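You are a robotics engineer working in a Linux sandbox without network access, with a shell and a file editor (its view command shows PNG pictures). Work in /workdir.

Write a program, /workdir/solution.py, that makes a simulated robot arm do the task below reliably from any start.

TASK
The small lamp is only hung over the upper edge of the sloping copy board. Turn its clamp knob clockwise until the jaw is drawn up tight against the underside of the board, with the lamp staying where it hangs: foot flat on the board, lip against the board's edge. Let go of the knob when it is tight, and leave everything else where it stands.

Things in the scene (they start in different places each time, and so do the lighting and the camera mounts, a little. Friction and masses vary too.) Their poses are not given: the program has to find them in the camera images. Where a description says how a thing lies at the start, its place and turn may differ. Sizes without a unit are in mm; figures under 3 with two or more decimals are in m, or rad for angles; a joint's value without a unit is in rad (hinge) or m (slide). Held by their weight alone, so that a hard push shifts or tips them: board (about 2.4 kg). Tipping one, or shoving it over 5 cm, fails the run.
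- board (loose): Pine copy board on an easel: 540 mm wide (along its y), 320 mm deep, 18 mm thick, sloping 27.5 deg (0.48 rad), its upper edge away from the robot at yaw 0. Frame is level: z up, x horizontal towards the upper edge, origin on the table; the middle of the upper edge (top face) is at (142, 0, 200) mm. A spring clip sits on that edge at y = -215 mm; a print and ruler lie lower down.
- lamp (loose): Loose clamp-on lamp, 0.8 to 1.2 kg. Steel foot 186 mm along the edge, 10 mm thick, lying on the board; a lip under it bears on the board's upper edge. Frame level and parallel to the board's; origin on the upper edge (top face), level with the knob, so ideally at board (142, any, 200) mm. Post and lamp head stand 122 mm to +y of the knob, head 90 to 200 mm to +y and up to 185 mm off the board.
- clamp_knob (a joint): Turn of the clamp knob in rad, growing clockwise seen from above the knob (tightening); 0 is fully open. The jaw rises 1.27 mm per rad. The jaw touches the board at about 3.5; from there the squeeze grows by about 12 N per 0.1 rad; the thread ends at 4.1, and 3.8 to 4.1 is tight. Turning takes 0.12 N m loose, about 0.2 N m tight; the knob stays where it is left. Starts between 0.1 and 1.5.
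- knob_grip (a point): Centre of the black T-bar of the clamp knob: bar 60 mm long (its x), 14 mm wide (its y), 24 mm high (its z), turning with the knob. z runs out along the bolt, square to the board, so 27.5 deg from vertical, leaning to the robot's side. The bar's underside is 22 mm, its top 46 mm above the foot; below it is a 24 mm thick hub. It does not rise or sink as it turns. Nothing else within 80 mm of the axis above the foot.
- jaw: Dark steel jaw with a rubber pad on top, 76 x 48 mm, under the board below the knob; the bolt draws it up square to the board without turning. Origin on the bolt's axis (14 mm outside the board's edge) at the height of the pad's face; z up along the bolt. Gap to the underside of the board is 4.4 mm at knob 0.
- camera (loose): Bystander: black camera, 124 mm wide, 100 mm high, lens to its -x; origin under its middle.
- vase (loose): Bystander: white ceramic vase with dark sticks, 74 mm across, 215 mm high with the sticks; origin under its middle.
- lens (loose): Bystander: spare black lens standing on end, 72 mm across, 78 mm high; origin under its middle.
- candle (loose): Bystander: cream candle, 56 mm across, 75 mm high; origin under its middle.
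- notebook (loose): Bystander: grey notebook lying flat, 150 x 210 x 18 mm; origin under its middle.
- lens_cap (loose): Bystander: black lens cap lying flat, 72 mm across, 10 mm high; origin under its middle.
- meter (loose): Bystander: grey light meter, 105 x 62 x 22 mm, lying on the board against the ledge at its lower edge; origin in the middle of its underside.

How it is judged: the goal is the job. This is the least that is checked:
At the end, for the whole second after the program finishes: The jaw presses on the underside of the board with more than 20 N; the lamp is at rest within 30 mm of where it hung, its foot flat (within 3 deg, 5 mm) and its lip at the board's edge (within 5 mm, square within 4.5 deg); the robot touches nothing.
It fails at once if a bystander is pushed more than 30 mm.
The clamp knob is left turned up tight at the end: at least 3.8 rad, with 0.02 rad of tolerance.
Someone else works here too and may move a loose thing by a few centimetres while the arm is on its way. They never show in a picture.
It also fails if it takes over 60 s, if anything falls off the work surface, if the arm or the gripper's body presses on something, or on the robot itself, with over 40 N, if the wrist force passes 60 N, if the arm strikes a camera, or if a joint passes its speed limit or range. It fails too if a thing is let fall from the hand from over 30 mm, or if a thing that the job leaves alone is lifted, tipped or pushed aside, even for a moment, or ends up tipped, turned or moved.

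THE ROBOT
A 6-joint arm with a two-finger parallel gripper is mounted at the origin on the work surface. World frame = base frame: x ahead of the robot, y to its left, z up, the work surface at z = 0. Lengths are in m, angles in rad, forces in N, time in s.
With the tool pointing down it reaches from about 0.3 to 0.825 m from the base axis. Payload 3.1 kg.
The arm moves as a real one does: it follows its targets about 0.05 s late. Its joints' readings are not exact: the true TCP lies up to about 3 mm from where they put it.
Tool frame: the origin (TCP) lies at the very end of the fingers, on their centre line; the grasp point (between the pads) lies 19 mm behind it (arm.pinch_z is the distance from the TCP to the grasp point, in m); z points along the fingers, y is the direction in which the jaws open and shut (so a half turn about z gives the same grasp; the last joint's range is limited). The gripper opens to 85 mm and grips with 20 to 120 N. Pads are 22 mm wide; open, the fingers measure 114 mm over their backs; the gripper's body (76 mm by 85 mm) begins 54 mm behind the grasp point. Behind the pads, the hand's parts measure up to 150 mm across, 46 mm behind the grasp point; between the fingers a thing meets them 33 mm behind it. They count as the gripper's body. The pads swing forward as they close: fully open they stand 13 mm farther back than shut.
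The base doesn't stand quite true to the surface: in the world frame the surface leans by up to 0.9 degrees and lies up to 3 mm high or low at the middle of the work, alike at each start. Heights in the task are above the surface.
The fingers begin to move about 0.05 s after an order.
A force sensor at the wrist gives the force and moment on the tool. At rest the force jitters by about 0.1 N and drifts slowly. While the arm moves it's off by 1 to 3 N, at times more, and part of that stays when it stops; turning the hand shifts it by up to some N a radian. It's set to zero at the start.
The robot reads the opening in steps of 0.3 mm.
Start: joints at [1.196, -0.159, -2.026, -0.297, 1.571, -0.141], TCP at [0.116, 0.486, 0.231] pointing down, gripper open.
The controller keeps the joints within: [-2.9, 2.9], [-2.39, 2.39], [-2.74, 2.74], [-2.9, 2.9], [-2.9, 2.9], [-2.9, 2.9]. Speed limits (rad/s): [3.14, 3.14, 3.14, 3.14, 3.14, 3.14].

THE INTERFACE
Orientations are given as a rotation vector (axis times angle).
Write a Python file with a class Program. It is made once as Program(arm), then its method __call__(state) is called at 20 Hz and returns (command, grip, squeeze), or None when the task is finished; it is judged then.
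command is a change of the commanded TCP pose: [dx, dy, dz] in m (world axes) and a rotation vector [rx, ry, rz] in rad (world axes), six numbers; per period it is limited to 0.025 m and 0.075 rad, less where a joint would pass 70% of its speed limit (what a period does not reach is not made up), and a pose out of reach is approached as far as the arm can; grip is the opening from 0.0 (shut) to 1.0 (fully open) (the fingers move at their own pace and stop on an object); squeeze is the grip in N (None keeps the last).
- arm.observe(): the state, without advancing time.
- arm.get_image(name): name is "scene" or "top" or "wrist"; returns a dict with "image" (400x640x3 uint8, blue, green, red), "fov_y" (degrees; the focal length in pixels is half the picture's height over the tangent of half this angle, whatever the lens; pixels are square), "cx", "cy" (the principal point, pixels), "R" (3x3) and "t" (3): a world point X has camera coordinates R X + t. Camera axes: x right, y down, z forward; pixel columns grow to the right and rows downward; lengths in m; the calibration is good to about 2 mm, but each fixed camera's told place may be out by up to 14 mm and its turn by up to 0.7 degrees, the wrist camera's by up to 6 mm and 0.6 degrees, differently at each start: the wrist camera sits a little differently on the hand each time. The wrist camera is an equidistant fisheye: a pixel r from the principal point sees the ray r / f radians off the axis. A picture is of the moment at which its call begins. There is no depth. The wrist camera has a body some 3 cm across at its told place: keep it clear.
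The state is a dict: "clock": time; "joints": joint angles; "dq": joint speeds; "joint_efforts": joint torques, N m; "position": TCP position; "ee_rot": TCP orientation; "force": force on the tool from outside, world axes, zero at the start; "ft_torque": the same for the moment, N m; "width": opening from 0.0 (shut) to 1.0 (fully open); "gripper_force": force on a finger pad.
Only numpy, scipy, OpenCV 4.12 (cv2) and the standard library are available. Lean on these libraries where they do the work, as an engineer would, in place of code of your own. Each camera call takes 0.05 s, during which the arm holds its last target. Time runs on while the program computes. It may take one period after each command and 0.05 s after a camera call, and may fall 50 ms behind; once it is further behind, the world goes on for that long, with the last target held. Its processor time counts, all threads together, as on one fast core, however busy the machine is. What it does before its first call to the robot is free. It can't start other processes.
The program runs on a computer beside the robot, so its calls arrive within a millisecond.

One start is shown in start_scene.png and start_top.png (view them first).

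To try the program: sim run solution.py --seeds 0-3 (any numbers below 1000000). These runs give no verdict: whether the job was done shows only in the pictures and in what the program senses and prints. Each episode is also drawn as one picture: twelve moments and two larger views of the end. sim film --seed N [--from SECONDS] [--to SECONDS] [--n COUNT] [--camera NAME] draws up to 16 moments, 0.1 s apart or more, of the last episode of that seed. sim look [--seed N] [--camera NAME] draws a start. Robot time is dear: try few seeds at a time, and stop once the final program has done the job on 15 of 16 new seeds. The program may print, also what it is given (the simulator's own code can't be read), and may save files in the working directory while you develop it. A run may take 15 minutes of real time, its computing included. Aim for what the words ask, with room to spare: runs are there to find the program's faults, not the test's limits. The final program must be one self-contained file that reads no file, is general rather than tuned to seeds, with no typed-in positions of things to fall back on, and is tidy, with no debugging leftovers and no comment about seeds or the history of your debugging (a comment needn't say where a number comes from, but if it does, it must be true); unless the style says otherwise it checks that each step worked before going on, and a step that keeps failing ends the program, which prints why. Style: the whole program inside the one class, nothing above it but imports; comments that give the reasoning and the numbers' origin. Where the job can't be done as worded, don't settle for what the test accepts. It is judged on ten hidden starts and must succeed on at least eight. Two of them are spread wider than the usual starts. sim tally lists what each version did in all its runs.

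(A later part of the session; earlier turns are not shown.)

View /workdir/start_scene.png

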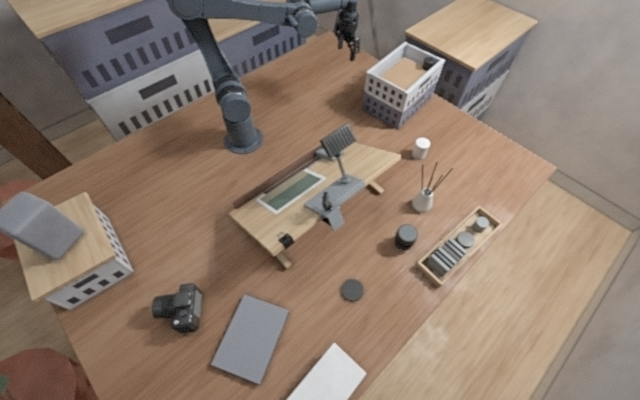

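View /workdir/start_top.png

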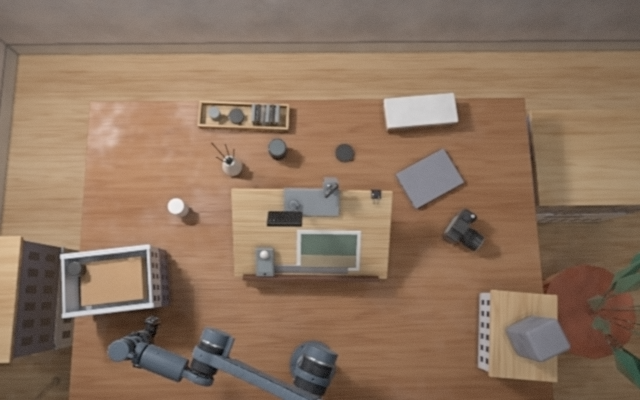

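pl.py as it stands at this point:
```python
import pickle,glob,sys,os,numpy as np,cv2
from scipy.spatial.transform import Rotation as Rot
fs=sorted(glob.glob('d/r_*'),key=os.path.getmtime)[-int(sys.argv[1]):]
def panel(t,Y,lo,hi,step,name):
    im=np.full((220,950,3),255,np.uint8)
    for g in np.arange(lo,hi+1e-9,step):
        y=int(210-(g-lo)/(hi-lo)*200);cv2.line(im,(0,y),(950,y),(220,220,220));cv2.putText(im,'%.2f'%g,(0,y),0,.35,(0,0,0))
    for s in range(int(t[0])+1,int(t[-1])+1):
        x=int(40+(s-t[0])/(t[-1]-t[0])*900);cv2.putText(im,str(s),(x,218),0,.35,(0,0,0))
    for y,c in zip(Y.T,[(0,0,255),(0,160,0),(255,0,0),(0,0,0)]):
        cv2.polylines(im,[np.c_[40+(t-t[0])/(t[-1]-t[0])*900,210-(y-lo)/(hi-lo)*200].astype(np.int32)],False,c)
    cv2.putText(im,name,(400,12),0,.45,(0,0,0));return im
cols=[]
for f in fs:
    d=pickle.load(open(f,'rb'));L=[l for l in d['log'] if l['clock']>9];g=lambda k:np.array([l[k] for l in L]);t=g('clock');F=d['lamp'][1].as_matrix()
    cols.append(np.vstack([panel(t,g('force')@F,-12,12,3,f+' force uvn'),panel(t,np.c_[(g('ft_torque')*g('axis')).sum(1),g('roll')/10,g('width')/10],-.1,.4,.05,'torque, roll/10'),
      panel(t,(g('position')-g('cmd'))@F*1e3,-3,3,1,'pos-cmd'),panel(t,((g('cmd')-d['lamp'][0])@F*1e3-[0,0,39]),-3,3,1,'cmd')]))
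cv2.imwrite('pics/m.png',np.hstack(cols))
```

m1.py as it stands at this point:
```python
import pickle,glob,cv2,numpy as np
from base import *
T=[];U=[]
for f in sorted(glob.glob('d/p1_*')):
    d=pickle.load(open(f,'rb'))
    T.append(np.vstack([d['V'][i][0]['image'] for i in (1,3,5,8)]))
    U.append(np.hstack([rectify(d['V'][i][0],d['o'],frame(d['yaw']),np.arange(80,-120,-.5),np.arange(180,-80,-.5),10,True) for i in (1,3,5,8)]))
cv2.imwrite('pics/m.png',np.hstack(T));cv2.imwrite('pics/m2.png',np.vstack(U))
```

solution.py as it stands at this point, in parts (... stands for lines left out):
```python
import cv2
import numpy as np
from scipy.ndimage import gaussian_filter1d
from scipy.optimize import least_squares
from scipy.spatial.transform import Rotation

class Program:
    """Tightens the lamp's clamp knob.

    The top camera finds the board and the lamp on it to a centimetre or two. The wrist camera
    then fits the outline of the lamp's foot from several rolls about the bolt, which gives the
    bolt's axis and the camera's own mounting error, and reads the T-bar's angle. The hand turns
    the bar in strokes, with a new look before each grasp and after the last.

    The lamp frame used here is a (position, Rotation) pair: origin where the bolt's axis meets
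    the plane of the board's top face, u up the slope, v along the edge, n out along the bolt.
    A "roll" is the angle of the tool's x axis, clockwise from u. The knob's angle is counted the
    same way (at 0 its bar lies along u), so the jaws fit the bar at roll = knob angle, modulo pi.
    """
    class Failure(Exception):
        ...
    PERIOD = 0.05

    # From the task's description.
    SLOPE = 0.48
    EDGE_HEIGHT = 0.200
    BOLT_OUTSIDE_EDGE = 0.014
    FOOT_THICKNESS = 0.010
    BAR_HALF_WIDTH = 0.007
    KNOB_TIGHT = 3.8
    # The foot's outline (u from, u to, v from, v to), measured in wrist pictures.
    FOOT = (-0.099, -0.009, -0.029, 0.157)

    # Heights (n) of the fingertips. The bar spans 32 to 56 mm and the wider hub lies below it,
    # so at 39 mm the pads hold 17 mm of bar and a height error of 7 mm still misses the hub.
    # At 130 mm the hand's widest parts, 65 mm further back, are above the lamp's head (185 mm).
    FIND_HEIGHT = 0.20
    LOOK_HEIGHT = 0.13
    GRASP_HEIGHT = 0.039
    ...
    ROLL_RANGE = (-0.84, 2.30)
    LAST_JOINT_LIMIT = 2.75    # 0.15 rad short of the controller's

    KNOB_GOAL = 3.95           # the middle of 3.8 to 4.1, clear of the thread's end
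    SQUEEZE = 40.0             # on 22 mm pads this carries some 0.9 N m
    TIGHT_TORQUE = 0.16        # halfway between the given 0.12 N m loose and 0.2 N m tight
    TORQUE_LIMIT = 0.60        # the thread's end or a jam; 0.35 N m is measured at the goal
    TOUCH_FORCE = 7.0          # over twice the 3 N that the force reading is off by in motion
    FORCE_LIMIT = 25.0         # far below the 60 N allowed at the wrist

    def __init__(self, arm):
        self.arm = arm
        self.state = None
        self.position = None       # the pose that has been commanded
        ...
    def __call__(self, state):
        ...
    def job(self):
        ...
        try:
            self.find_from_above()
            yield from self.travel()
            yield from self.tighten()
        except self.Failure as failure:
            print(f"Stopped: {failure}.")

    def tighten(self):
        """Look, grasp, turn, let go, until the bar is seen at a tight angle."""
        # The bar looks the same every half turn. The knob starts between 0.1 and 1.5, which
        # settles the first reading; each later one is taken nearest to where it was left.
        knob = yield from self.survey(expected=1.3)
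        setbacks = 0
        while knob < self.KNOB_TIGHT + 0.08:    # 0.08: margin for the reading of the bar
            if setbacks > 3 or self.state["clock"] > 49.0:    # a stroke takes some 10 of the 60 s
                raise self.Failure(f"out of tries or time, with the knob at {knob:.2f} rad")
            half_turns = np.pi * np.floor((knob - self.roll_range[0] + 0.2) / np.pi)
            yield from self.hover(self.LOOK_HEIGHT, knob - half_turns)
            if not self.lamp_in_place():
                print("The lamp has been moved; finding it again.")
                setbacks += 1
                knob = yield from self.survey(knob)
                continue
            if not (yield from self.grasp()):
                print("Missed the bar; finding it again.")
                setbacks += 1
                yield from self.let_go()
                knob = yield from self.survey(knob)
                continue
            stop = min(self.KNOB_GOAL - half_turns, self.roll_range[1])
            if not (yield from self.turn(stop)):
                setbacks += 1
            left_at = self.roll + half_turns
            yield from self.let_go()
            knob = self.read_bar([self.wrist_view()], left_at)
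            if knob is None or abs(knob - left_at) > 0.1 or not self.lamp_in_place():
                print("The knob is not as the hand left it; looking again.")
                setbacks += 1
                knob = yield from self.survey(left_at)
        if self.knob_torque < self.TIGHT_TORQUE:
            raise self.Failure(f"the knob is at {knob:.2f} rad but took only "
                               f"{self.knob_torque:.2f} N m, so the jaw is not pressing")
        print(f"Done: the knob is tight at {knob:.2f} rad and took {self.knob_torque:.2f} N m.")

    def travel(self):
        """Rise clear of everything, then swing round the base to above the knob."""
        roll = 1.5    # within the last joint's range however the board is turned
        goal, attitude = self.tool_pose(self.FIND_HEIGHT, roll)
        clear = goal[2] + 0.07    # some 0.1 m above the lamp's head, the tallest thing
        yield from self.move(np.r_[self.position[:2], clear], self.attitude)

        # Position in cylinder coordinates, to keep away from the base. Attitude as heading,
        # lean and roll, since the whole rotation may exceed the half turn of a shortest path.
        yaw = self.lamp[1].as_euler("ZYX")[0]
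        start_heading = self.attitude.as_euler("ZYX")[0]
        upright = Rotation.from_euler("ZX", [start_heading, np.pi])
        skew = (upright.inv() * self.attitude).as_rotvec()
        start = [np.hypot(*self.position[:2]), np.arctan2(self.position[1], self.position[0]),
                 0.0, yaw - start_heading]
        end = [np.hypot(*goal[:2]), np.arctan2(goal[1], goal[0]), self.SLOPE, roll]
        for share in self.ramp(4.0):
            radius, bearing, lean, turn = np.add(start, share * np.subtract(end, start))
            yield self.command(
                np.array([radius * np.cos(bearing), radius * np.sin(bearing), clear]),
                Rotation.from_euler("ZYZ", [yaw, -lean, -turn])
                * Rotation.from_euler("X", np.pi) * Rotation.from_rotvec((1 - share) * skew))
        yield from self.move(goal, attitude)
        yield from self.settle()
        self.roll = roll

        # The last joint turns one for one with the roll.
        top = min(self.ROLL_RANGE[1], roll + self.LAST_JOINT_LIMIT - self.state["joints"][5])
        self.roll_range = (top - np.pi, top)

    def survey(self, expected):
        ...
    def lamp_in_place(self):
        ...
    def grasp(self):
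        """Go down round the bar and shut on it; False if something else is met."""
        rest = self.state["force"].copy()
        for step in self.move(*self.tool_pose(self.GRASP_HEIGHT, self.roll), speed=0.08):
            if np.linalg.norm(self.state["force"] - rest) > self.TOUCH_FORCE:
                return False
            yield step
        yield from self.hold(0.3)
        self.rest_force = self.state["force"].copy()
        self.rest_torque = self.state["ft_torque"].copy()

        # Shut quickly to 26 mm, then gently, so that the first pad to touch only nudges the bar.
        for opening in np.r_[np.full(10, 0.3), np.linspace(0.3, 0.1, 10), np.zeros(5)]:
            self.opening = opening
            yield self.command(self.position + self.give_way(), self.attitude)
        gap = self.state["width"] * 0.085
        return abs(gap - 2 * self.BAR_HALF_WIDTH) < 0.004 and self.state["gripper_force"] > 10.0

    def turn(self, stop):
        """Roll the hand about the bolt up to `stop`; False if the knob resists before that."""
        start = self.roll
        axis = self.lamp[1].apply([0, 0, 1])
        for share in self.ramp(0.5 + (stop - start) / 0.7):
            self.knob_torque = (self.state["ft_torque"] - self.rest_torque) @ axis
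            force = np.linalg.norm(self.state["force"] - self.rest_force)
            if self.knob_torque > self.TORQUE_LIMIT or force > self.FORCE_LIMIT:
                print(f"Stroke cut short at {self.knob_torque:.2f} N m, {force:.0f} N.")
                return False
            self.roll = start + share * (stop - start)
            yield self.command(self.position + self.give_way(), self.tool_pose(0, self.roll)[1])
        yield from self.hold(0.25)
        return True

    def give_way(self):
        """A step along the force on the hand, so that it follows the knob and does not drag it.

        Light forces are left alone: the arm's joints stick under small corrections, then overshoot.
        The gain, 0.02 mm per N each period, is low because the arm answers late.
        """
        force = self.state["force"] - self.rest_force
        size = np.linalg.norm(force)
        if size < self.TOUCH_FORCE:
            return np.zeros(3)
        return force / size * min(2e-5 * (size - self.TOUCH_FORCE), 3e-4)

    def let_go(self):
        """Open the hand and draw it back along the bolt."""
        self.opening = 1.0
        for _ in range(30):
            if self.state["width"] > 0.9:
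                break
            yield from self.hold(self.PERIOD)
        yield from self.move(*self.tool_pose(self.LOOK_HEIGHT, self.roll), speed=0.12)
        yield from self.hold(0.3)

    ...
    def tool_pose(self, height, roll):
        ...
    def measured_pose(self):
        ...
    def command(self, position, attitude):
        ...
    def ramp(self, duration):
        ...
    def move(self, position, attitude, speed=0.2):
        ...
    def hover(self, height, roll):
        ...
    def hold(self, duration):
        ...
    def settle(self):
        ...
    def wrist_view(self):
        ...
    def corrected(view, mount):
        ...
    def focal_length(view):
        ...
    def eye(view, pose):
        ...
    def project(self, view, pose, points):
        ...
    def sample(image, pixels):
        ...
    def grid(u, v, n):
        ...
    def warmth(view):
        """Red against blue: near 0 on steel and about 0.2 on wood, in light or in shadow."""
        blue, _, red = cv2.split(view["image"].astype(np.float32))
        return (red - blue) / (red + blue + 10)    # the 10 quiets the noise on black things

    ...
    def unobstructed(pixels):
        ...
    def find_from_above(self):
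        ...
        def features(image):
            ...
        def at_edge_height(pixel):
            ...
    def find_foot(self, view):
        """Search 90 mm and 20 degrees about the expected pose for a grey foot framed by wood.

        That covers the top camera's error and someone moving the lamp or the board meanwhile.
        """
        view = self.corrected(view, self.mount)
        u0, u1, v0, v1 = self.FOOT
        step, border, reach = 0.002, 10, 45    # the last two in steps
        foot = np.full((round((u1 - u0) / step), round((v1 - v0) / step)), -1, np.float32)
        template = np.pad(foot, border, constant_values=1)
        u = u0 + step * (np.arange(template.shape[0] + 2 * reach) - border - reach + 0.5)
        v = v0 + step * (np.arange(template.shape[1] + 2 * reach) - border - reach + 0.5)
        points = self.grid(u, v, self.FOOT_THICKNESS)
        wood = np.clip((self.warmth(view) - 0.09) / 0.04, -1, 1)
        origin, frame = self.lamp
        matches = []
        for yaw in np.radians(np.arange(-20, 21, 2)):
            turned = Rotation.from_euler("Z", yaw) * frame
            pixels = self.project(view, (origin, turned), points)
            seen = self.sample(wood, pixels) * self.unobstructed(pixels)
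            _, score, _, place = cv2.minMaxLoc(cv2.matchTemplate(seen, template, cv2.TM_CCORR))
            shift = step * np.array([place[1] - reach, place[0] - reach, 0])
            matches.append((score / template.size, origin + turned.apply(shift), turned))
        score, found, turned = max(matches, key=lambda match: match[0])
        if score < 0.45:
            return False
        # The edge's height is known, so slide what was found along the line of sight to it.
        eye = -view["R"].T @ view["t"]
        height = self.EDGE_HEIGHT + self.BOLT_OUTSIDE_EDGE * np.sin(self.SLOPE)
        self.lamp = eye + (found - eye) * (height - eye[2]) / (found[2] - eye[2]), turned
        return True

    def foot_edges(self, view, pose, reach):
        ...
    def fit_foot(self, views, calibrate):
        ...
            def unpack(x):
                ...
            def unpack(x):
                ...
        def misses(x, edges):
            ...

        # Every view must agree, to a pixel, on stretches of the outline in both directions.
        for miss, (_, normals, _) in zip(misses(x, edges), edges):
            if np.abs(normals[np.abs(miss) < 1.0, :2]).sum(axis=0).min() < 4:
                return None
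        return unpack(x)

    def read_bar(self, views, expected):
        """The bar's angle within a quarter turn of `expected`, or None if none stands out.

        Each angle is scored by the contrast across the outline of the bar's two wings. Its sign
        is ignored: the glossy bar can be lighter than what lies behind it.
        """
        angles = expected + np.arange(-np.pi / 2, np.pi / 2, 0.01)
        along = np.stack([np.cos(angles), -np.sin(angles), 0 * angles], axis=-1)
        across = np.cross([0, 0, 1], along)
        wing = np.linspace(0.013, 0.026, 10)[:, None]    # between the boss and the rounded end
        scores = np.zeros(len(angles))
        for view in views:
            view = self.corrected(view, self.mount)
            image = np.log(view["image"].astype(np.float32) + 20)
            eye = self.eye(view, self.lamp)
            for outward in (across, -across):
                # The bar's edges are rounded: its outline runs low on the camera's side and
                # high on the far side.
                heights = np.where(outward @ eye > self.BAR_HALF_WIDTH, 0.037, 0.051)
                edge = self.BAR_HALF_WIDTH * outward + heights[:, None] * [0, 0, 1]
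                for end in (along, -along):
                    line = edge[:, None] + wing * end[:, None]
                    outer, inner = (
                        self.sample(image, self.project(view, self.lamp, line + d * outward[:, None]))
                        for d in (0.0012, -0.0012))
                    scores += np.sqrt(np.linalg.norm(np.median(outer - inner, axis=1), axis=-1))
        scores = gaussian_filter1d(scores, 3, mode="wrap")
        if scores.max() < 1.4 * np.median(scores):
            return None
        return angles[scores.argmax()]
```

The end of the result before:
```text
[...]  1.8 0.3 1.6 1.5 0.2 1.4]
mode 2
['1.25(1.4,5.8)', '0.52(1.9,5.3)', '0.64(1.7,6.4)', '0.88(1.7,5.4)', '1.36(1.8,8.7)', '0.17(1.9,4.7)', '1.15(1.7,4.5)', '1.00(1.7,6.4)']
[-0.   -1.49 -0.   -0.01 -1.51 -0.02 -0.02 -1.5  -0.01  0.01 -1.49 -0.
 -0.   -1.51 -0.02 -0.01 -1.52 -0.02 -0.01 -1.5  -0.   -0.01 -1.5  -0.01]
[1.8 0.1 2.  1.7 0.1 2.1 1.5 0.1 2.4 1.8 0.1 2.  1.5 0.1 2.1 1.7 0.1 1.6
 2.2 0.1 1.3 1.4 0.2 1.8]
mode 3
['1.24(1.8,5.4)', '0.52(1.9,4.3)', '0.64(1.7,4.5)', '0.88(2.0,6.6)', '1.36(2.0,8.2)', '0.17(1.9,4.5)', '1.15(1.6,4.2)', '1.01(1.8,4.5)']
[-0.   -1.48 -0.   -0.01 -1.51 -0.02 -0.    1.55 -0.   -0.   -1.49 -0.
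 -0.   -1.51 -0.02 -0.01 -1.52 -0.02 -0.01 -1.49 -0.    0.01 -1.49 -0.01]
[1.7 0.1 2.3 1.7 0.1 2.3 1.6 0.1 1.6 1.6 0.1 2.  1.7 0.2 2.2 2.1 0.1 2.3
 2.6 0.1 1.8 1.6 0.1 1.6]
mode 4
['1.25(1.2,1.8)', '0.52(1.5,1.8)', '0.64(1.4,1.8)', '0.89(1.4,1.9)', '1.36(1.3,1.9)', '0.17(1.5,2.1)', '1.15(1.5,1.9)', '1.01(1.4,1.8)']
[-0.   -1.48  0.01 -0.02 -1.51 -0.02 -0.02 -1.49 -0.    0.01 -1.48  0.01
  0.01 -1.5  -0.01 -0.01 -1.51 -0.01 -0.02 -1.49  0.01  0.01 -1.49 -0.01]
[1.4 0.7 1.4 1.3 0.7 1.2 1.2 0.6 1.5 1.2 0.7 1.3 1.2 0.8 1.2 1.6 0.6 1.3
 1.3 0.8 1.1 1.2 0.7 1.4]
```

```bash
cd /workdir; python3 - <<'E'
s=open('solution.py').read()
def rep(a,b):
    global s
    assert s.count(a)==1,a
    s=s.replace(a,b)
s=s[:s.index("    def read_bar")]+'''    def read_bar(self, views, expected):
        """The bar's angle within a quarter turn of `expected`, or None if none stands out.

        At the true angle both wings of the bar show the same changes of colour across them
        (outline and highlights). This needs no dark bar: it is glossy and can look as light as
        the steel behind it.
        """
        angles = expected + np.arange(-np.pi / 2, np.pi / 2, 0.01)
        along = np.stack([np.cos(angles), -np.sin(angles), 0 * angles], axis=-1)[:, None, None]
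        across = np.cross([0, 0, 1], along)
        lengths = np.linspace(0.012, 0.026, 8)[:, None, None]    # from the boss to the round end
        widths = np.linspace(-0.014, 0.014, 41)[:, None]    # twice the bar, for its slanted sides
        scores = np.zeros(len(angles))
        for view in views:
            view = self.corrected(view, self.mount)
            image = cv2.GaussianBlur(np.log(view["image"].astype(np.float32) + 20), (0, 0), 0.7)
            changes = []
            for wing in (along, -along):
                points = lengths * wing + widths * across + [0, 0, self.BAR_MIDDLE]
                pixels = self.project(view, self.lamp, points).reshape(len(angles), -1, 2)
                patches = self.sample(image, pixels).reshape(points.shape)
                changes.append(np.median(np.gradient(patches, axis=2), axis=1))
            scores += np.sqrt(np.maximum(np.sum(changes[0] * changes[1], axis=-1), 0)).sum(axis=1)
        scores = gaussian_filter1d(scores, 2, mode="wrap")
        if scores.max() < 2.5 * np.median(scores):    # a true peak is 5 times the median or more
            return None
        return angles[scores.argmax()]
'''
rep('''    BAR_HALF_WIDTH = 0.007
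''','''    BAR_WIDTH = 0.014
    BAR_MIDDLE = 0.044         # above the board: 10 mm of foot, then 22 to 46 mm
    JAW_SPAN = 0.085
''')
rep("about 0.2 on wood","0.15 to 0.2 on wood")
rep("(self.warmth(view) - 0.09)","(self.warmth(view) - 0.08)")
rep('''        if score < 0.45:
''','''        if score < 0.45:    # a true match scores 0.7 to 0.8
''')
rep('''with a new look before each grasp and after the last.''','''with a new look before each grasp, and feels the torque rise as the jaw bites.''')
a=s.index("    def tighten");b=s.index("    def travel")
s=s[:a]+'''    def tighten(self):
        """Look, grasp, turn and let go until the knob is tight."""
        # The bar looks the same every half turn. The knob starts between 0.1 and 1.5, which
        # settles the first reading; a later one is taken nearest to where the knob was left.
        knob = yield from self.survey(expected=1.3)
        setbacks = 0
        while knob < self.KNOB_TIGHT + 0.05:    # the lamp's yaw and the grasp err by about 0.02
            if setbacks > 3 or self.state["clock"] > 50.0:    # a stroke takes some 10 of the 60 s
                raise self.Failure(f"out of tries or time, with the knob at {knob:.2f} rad")
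            # Of the two grasps, take the one that leaves room for at least 0.2 rad of stroke.
            half_turns = np.pi * np.floor((knob - self.roll_range[0] + 0.2) / np.pi)
            yield from self.hover(self.LOOK_HEIGHT, knob - half_turns)
            if not self.lamp_in_place():
                trouble = "The lamp is not where it was"
            elif not (yield from self.grasp()):
                trouble = "The grasp missed the bar"
            else:
                stop = min(self.KNOB_GOAL - half_turns, self.roll_range[1])
                trouble = yield from self.turn(stop)
                # While the pads lie flat on the bar, the hand's own angle is the knob's.
                lag = (self.attitude.inv() * self.measured_pose()[1]).as_rotvec()[2]
                knob = self.roll + lag + half_turns
            yield from self.let_go()
            if trouble:
                print(f"{trouble}; looking again.")
                setbacks += 1
                knob = yield from self.survey(knob)

        if self.knob_torque < self.TIGHT_TORQUE:
            raise self.Failure(f"the knob is at {knob:.2f} rad but took only "
                               f"{self.knob_torque:.2f} N m, so the jaw is not pressing")
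        if not self.lamp_in_place():
            raise self.Failure("the knob is tight, but the lamp is not seen where it hung")
        print(f"Done: the knob is tight at {knob:.2f} rad and took {self.knob_torque:.2f} N m.")

'''+s[b:]
rep('''        gap = self.state["width"] * 0.085
        return abs(gap - 2 * self.BAR_HALF_WIDTH) < 0.004 and self.state["gripper_force"] > 10.0
''','''        return self.holds_bar()

    def holds_bar(self):
        """The pads squeeze something of the bar's width: not air, the hub, or the bar askew."""
        gap = self.state["width"] * self.JAW_SPAN
        return abs(gap - self.BAR_WIDTH) < 0.003 and self.state["gripper_force"] > self.SQUEEZE / 4
''')
rep("False if the knob resists before that.","returns what went wrong, if anything.")
rep('''                print(f"Stroke cut short at {self.knob_torque:.2f} N m, {force:.0f} N.")
                return False
''','''                return f"The knob resists with {self.knob_torque:.2f} N m and {force:.0f} N"
''')
rep('''        yield from self.hold(0.25)
        return True
''','''        yield from self.hold(0.25)
        return None if self.holds_bar() else "The bar slipped in the hand"
''')
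open('solution.py','w').write(s)
E
sh mk.sh
# emulate someone moving the lamp: spoil the program's belief at two moments
cp dev.py dist.py; cat >> dist.py <<'E'
B2=Program
class Program(B2):
    n=0
    def find_from_above(s):
        super().find_from_above();r=np.random.default_rng(int(s.lamp[0][0]*1e6));s.r=r;a=r.uniform(0,6.28)
        s.lamp=(s.lamp[0]+.045*np.array([np.cos(a),np.sin(a),0]),Rotation.from_euler('Z',r.choice([-.17,.17]))*s.lamp[1]);s.p('spoilt',*s.L(s.lamp))
    def survey(s,expected):
        k=yield from super().survey(expected);s.n+=1
        if s.n==1: s.lamp=(s.lamp[0]+s.lamp[1].apply([0,s.r.choice([-.025,.025]),0]),s.lamp[1]);s.p('spoilt',*s.L(s.lamp))
        return k
E
sim run dist.py --seeds 8-9; sim run dev.py --seeds 10-13
```

```text
seed 8: ran (46.96 s, 0.86 s of it while the program computed)
  peaks (forces smoothed over 0.04 s; joint_speed as a share of its limit): {'wrist_N': 11.6, 'joint_speed': 0.44}
  printed:
    0.0 top 6632_1779 [663.3 177.9 206.5] [ 0.157 -0.48   0.   ]
    0.0 spoilt [692.7 143.9 206.5] [-0.013 -0.48   0.   ]
    8.7 find True [662.2 187.  206.5] [ 0.162 -0.48   0.   ]
    13.9 fit [663.8 188.1 210.1] [ 0.16  -0.471 -0.017] [ 0.4  2.7 -1.8  3.  -4.3 -2.5]
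    13.9 bar 0.439 exp 1.300
    13.9 spoilt [667.6 163.4 210.5] [ 0.16  -0.471 -0.017]
    15.9 fit NONE
    The lamp is not where it was; looking again.
    18.8 find True [666.4 186.6 206.5] [ 0.16  -0.471 -0.017]
    24.0 fit [663.8 188.1 210.1] [ 0.162 -0.468 -0.021] [-0.7  3.5 -1.7  6.  -1.3 -1.4]
    24.0 bar 0.438 exp 0.439
    26.0 check [-0.4 -0.5 -0. ] -0.003
    28.9 grasp True 13.2 mm 39 N
    37.8 check [ 3.   1.2 -0. ] 0.013
    40.7 grasp True 13.2 mm 39 N
    45.6 check [0.8 0.7 0. ] 0.009
    Done: the knob is tight at 3.95 rad and took 0.38 N m.
seed 9: ran (46.88 s, 0.82 s of it while the program computed)
  peaks (forces smoothed over 0.04 s; joint_speed as a share of its limit): {'wrist_N': 6.99, 'joint_speed': 0.44}
  printed:
    0.0 top 7146_-702 [714.6 -70.2 206.5] [ 0.209 -0.48   0.   ]
    0.0 spoilt [754.4 -49.3 206.5] [ 0.379 -0.48  -0.   ]
    8.7 find True [689.5 -79.5 206.5] [ 0.17 -0.48  0.  ]
    14.0 fit [700.4 -74.1 208.6] [ 0.157 -0.465  0.002] [ 4.   2.3 -0.6 11.5 -2.3 -0.9]
    14.0 bar 0.779 exp 1.300
    14.0 spoilt [696.5 -49.4 208.7] [ 0.157 -0.465  0.002]
    16.3 fit NONE
    The lamp is not where it was; looking again.
    18.8 find True [701.9 -74.5 206.5] [ 0.157 -0.465  0.002]
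    24.1 fit [701.  -74.1 207.9] [ 0.158 -0.453  0.004] [ 4.1  3.1 -0.5 14.2 -2.9 -1.1]
    24.1 bar 0.778 exp 0.779
    26.3 check [0.2 0.3 0. ] 0.002
    29.2 grasp True 13.2 mm 39 N
    37.7 check [-0.3 -0.5 -0. ] -0.003
    40.6 grasp True 13.2 mm 39 N
    45.5 check [ 0. -0.  0.] -0.001
    Done: the knob is tight at 3.95 rad and took 0.38 N m.
seed 8 drawn, picture: /workdir/pics/film_21_8.png
seed 9 drawn, picture: /workdir/pics/film_21_9.png
2 run
seed 10: ran (36.62 s, 0.67 s of it while the program computed)
  peaks (forces smoothed over 0.04 s; joint_speed as a share of its limit): {'wrist_N': 8.91, 'joint_speed': 0.44}
  printed:
    0.0 top 5832_-2122 [ 583.2 -212.3  206.5] [-0.209 -0.48  -0.   ]
    8.7 find True [ 597.  -217.7  206.5] [-0.175 -0.48   0.   ]
    14.0 fit [ 589.3 -215.9  205.5] [-0.19  -0.481  0.003] [ -0.3   4.9   1.8   6.3 -12.3  -0.8]
    14.0 bar 1.259 exp 1.300
    16.8 check [0.3 0.5 0. ] 0.003
    19.7 grasp True 13.2 mm 39 N
    27.4 check [-0.2 -0.9 -0. ] -0.008
    30.3 grasp True 13.2 mm 39 N
    35.3 check [0.8 0.7 0. ] 0.006
    Done: the knob is tight at 3.95 rad and took 0.36 N m.
seed 11: ran (36.98 s, 0.72 s of it while the program computed)
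  peaks (forces smoothed over 0.04 s; joint_speed as a share of its limit): {'wrist_N': 9.8, 'joint_speed': 0.44}
  printed:
    0.0 top 6206_-446 [620.7 -44.7 206.5] [-0.262 -0.48   0.   ]
    8.7 find True [647.  -41.  206.5] [-0.262 -0.48   0.   ]
    14.1 fit [642.4 -44.  206.8] [-0.265 -0.476 -0.011] [ 3.   5.4  0.4  3.1  1.3 -1.4]
    14.1 bar 0.609 exp 1.300
    16.2 check [-0.2 -0.4  0. ] -0.003
    19.1 grasp True 13.2 mm 39 N
    27.8 check [1.  0.7 0. ] 0.004
    30.7 grasp True 13.2 mm 39 N
    35.6 check [ 0.8  0.4 -0. ] 0.003
    Done: the knob is tight at 3.95 rad and took 0.34 N m.
seed 12: ran (37.0 s, 0.7 s of it while the program computed)
  peaks (forces smoothed over 0.04 s; joint_speed as a share of its limit): {'wrist_N': 8.12, 'joint_speed': 0.44}
  printed:
    0.0 top 6514_270 [651.4  27.1 206.5] [-0.157 -0.48   0.   ]
    8.7 find True [639.1  12.5 206.5] [-0.192 -0.48   0.   ]
    13.9 fit [641.6  16.6 209.9] [-0.182 -0.459  0.008] [ 0.3 -0.9 -3.   1.7 -3.8 -0.3]
    13.9 bar 0.109 exp 1.300
    15.5 check [-0.1  0.1  0. ] 0.001
    18.4 grasp True 12.9 mm 40 N
    27.8 check [-0.3 -0.1 -0. ] -0.003
    30.7 grasp True 12.9 mm 40 N
    35.6 check [0.7 0.  0. ] 0.003
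    Done: the knob is tight at 3.95 rad and took 0.36 N m.
seed 13: ran (36.83 s, 0.73 s of it while the program computed)
  peaks (forces smoothed over 0.04 s; joint_speed as a share of its limit): {'wrist_N': 10.32, 'joint_speed': 0.44}
  printed:
    0.0 top 6972_674 [697.2  67.4 206.5] [-0.157 -0.48   0.   ]
    8.7 find True [671.2  62.8 206.5] [-0.122 -0.48   0.   ]
    13.9 fit [677.2  60.  209.4] [-0.134 -0.464  0.015] [ 3.7  2.8 -1.3 11.4  1.9  1.3]
    13.9 bar 0.499 exp 1.300
    15.9 check [ 0.2 -0.2  0. ] -0.001
    18.8 grasp True 12.9 mm 40 N
    27.6 check [-0.6 -0.2  0. ] -0.005
    30.5 grasp True 12.9 mm 40 N
    35.5 check [ 0.9  0.4 -0. ] 0.006
    Done: the knob is tight at 3.95 rad and took 0.34 N m.
seed 10 drawn, picture: /workdir/pics/film_25_10.png
seed 11 drawn, picture: /workdir/pics/film_25_11.png
seed 12 drawn, picture: /workdir/pics/film_25_12.png
seed 13 drawn, picture: /workdir/pics/film_25_13.png
4 run
```

```bash
cd /workdir; sed -i 's/^fs=.*/fs=["d\/r_%s.pkl"%a for a in sys.argv[1:]]/' pl.py; python3 pl.py 6632_1779 6206_-446
cat > off5.py <<'E'
import pickle,glob,numpy as np,os,sys
from solution import *
T=[]
for f in sorted(glob.glob('d/r_*'),key=os.path.getmtime)[-int(sys.argv[1]):]:
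    d=pickle.load(open(f,'rb'));P=Program(None);V=d['views'];L,m=V[-3][1:3]
    out=[]
    # print region (on the board) and foot, before any touch vs after
    low=[v for v in V if abs(v[3]-V[-2][3])<.05 and v[4]<V[-3][4]][-1];mid=[v for v in V if abs(v[3]-.73)<.1 and v[4]<V[-3][4]-2][-1]
    for a,b,us,vs in((low,V[-2],np.arange(-.07,.0,.0005),np.arange(.165,.235,.0005)),(mid,V[-1],np.arange(-.22,.0,.0005),np.arange(-.2,-.04,.0005))):
        I=[cv2.cvtColor(P.sample(v[0]['image'],P.project(P.corrected(v[0],m),L,P.grid(us,vs,0.))),cv2.COLOR_BGR2GRAY).astype(np.float32) for v in (a,b)]
        try: W=cv2.findTransformECC(I[0],I[1],np.eye(2,3,dtype=np.float32),cv2.MOTION_TRANSLATION)[1];out.append(np.round(W[::-1,2]*.5,1))
        except Exception: out.append(None)
    print(f,out)
    if '6632' in f:
        g=P.grid(np.arange(.06,-.14,-.0004),np.arange(.24,-.08,-.0004),.0)
        cv2.imwrite('pics/m2.png',np.hstack([P.sample(v[0]['image'],P.project(P.corrected(v[0],m),L,g)) for v in (low,V[-2])]))
E
python3 off5.py 6
```

View /workdir/pics/m.png

View /workdir/pics/m2.png

```text
d/r_6632_1779.pkl [array([0.7, 0.6], dtype=float32), array([0.9, 0.6], dtype=float32)]
d/r_7146_-702.pkl [array([ 0.1, -0.1], dtype=float32), array([0. , 1.1], dtype=float32)]
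d/r_6206_-446.pkl [array([ 0.6, -0.8], dtype=float32), array([0.8, 0.3], dtype=float32)]
d/r_5832_-2122.pkl [array([ 0.3, -0.4], dtype=float32), array([0.2, 0.5], dtype=float32)]
d/r_6514_270.pkl [array([ 0.1, -0.3], dtype=float32), array([0.1, 0.3], dtype=float32)]
d/r_6972_674.pkl [array([ 0.4, -3.2], dtype=float32), array([0.1, 1.6], dtype=float32)]
```

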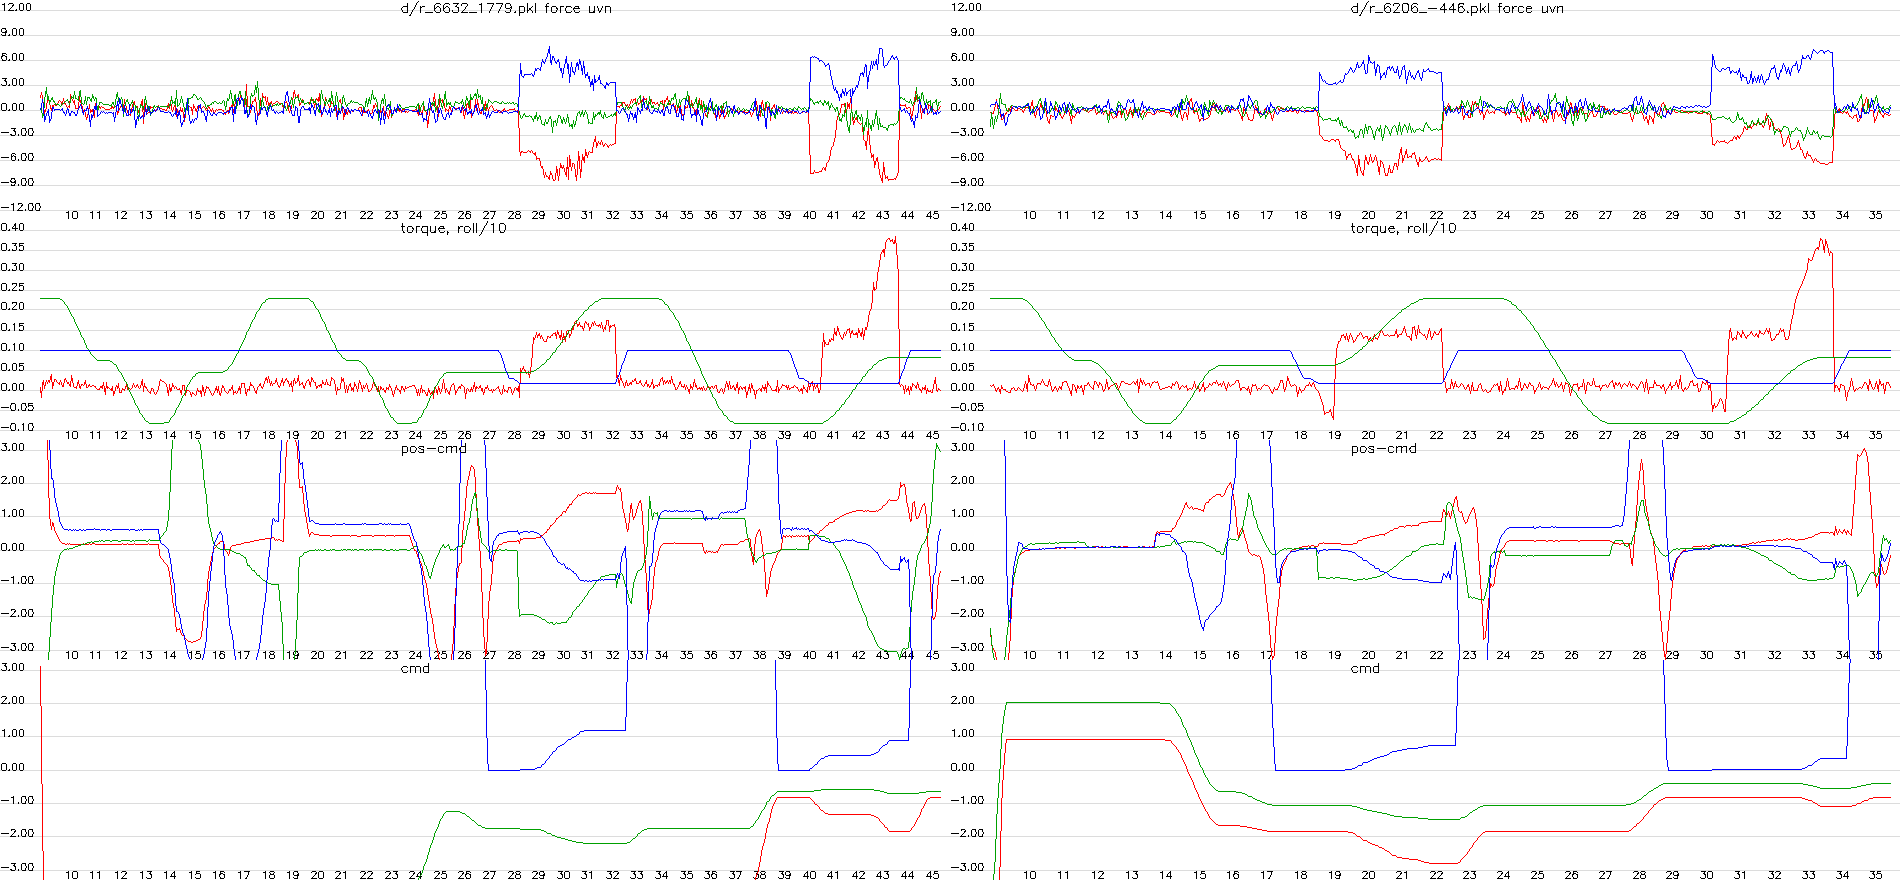

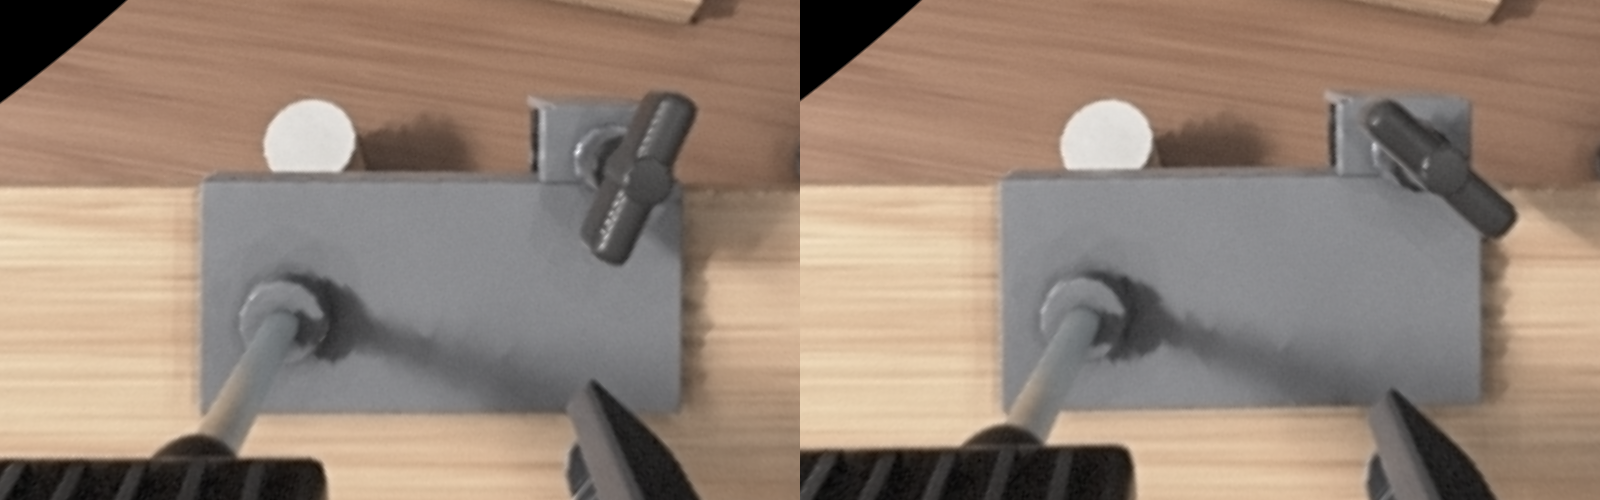

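```bash
cd /workdir; python3 - <<'E'
s=open('solution.py').read()
def rep(a,b):
    global s
    assert s.count(a)==1,a
    s=s.replace(a,b)
a=s.index("    def give_way");b=s.index("    def let_go")
s=s[:a]+'''    def follow_knob(self):
        """The next position for a hand that holds the knob: a step towards the seating force.

        A grasp 1 mm off centre swings the knob by up to 2 mm in a stroke. A stiff hand would drag
        the lamp along, lifting its lip off the edge, so the hand gives way instead.
        """
        error = self.state["force"] - self.rest_force - self.lamp[1].apply(self.SEATING_FORCE)
        error *= max(0.0, 1 - 1.0 / np.linalg.norm(error))    # 1 N is noise while moving
        # The arm yields only a few N per mm, so 0.06 mm per N each period is stable. Its joints
        # also stick, so the command may not run more than 5 mm ahead of them.
        lead = self.position + 6e-5 * error - self.state["position"]
        return self.state["position"] + lead * min(1.0, 0.005 / np.linalg.norm(lead))

'''+s[b:]
s=s.replace("self.position + self.give_way()","self.follow_knob()")
rep('''        for opening in np.r_[np.full(10, 0.3), np.linspace(0.3, 0.1, 10), np.zeros(5)]:
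            self.opening = opening
            yield self.command(self.follow_knob(), self.attitude)
''','''        for opening in np.r_[np.full(10, 0.3), np.linspace(0.3, 0.1, 10), np.zeros(3)]:
            self.opening = opening
            yield self.command(self.position, self.attitude)
''')
rep('''        yield from self.hold(0.25)
        return None''','''        # At rest the arm works off any lead with growing force, so take the lead back.
        yield from self.move(np.array(self.state["position"]), self.attitude)
        return None''')
rep('''    TOUCH_FORCE =''','''    # Wanted on the hand (u, v, n) while it turns: it then draws the lamp's lip against the edge
    # and its foot onto the board, with a tenth of what board and lamp weigh.
    SEATING_FORCE = (3.0, 0.0, 1.0)
    TOUCH_FORCE =''')
open('solution.py','w').write(s)
E
sh mk.sh; sim run dev.py --seeds 8,11;python3 pl.py 6632_1779 6206_-446; python3 off5.py 2
```

View /workdir/pics/m.png

```text
seed 8: ran (36.65 s, 0.7 s of it while the program computed)
  peaks (forces smoothed over 0.04 s; joint_speed as a share of its limit): {'wrist_N': 9.04, 'joint_speed': 0.44}
  printed:
    0.0 top 6632_1779 [663.3 177.9 206.5] [ 0.157 -0.48   0.   ]
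    8.7 find True [666.7 187.  206.5] [ 0.157 -0.48   0.   ]
    14.0 fit [663.9 188.3 209.7] [ 0.162 -0.463 -0.021] [ 0.5  3.1 -1.6  4.8 -4.9 -2.6]
    14.0 bar 0.439 exp 1.300
    15.9 check [-0.4 -0.8 -0. ] -0.004
    18.7 grasp True 13.2 mm 39 N
    27.6 check [ 0.1  0.4 -0. ] 0.001
    30.4 grasp True 13.2 mm 39 N
    35.3 check [ 0.1  0.2 -0. ] 0.005
    Done: the knob is tight at 3.95 rad and took 0.35 N m.
seed 11: ran (36.63 s, 0.72 s of it while the program computed)
  peaks (forces smoothed over 0.04 s; joint_speed as a share of its limit): {'wrist_N': 11.29, 'joint_speed': 0.44}
  printed:
    0.0 top 6206_-446 [620.7 -44.7 206.5] [-0.262 -0.48   0.   ]
    8.7 find True [647.  -41.  206.5] [-0.262 -0.48   0.   ]
    14.1 fit [642.4 -44.  206.8] [-0.265 -0.476 -0.011] [ 3.   5.4  0.4  3.1  1.3 -1.4]
    14.1 bar 0.609 exp 1.300
    16.2 check [-0.2 -0.4  0. ] -0.003
    19.0 grasp True 13.2 mm 39 N
    27.6 check [0.1 0.3 0. ] 0.003
    30.4 grasp True 13.2 mm 39 N
    35.3 check [ 0.4  0.3 -0. ] 0.002
    Done: the knob is tight at 3.95 rad and took 0.37 N m.
seed 8 drawn, picture: /workdir/pics/film_27_8.png
seed 11 drawn, picture: /workdir/pics/film_27_11.png
2 run
d/r_6206_-446.pkl [array([ 0.1, -0.7], dtype=float32), array([-0.1, -0. ], dtype=float32)]
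d/r_6632_1779.pkl [array([-0. , -0.4], dtype=float32), array([-0.3,  0.2], dtype=float32)]
```

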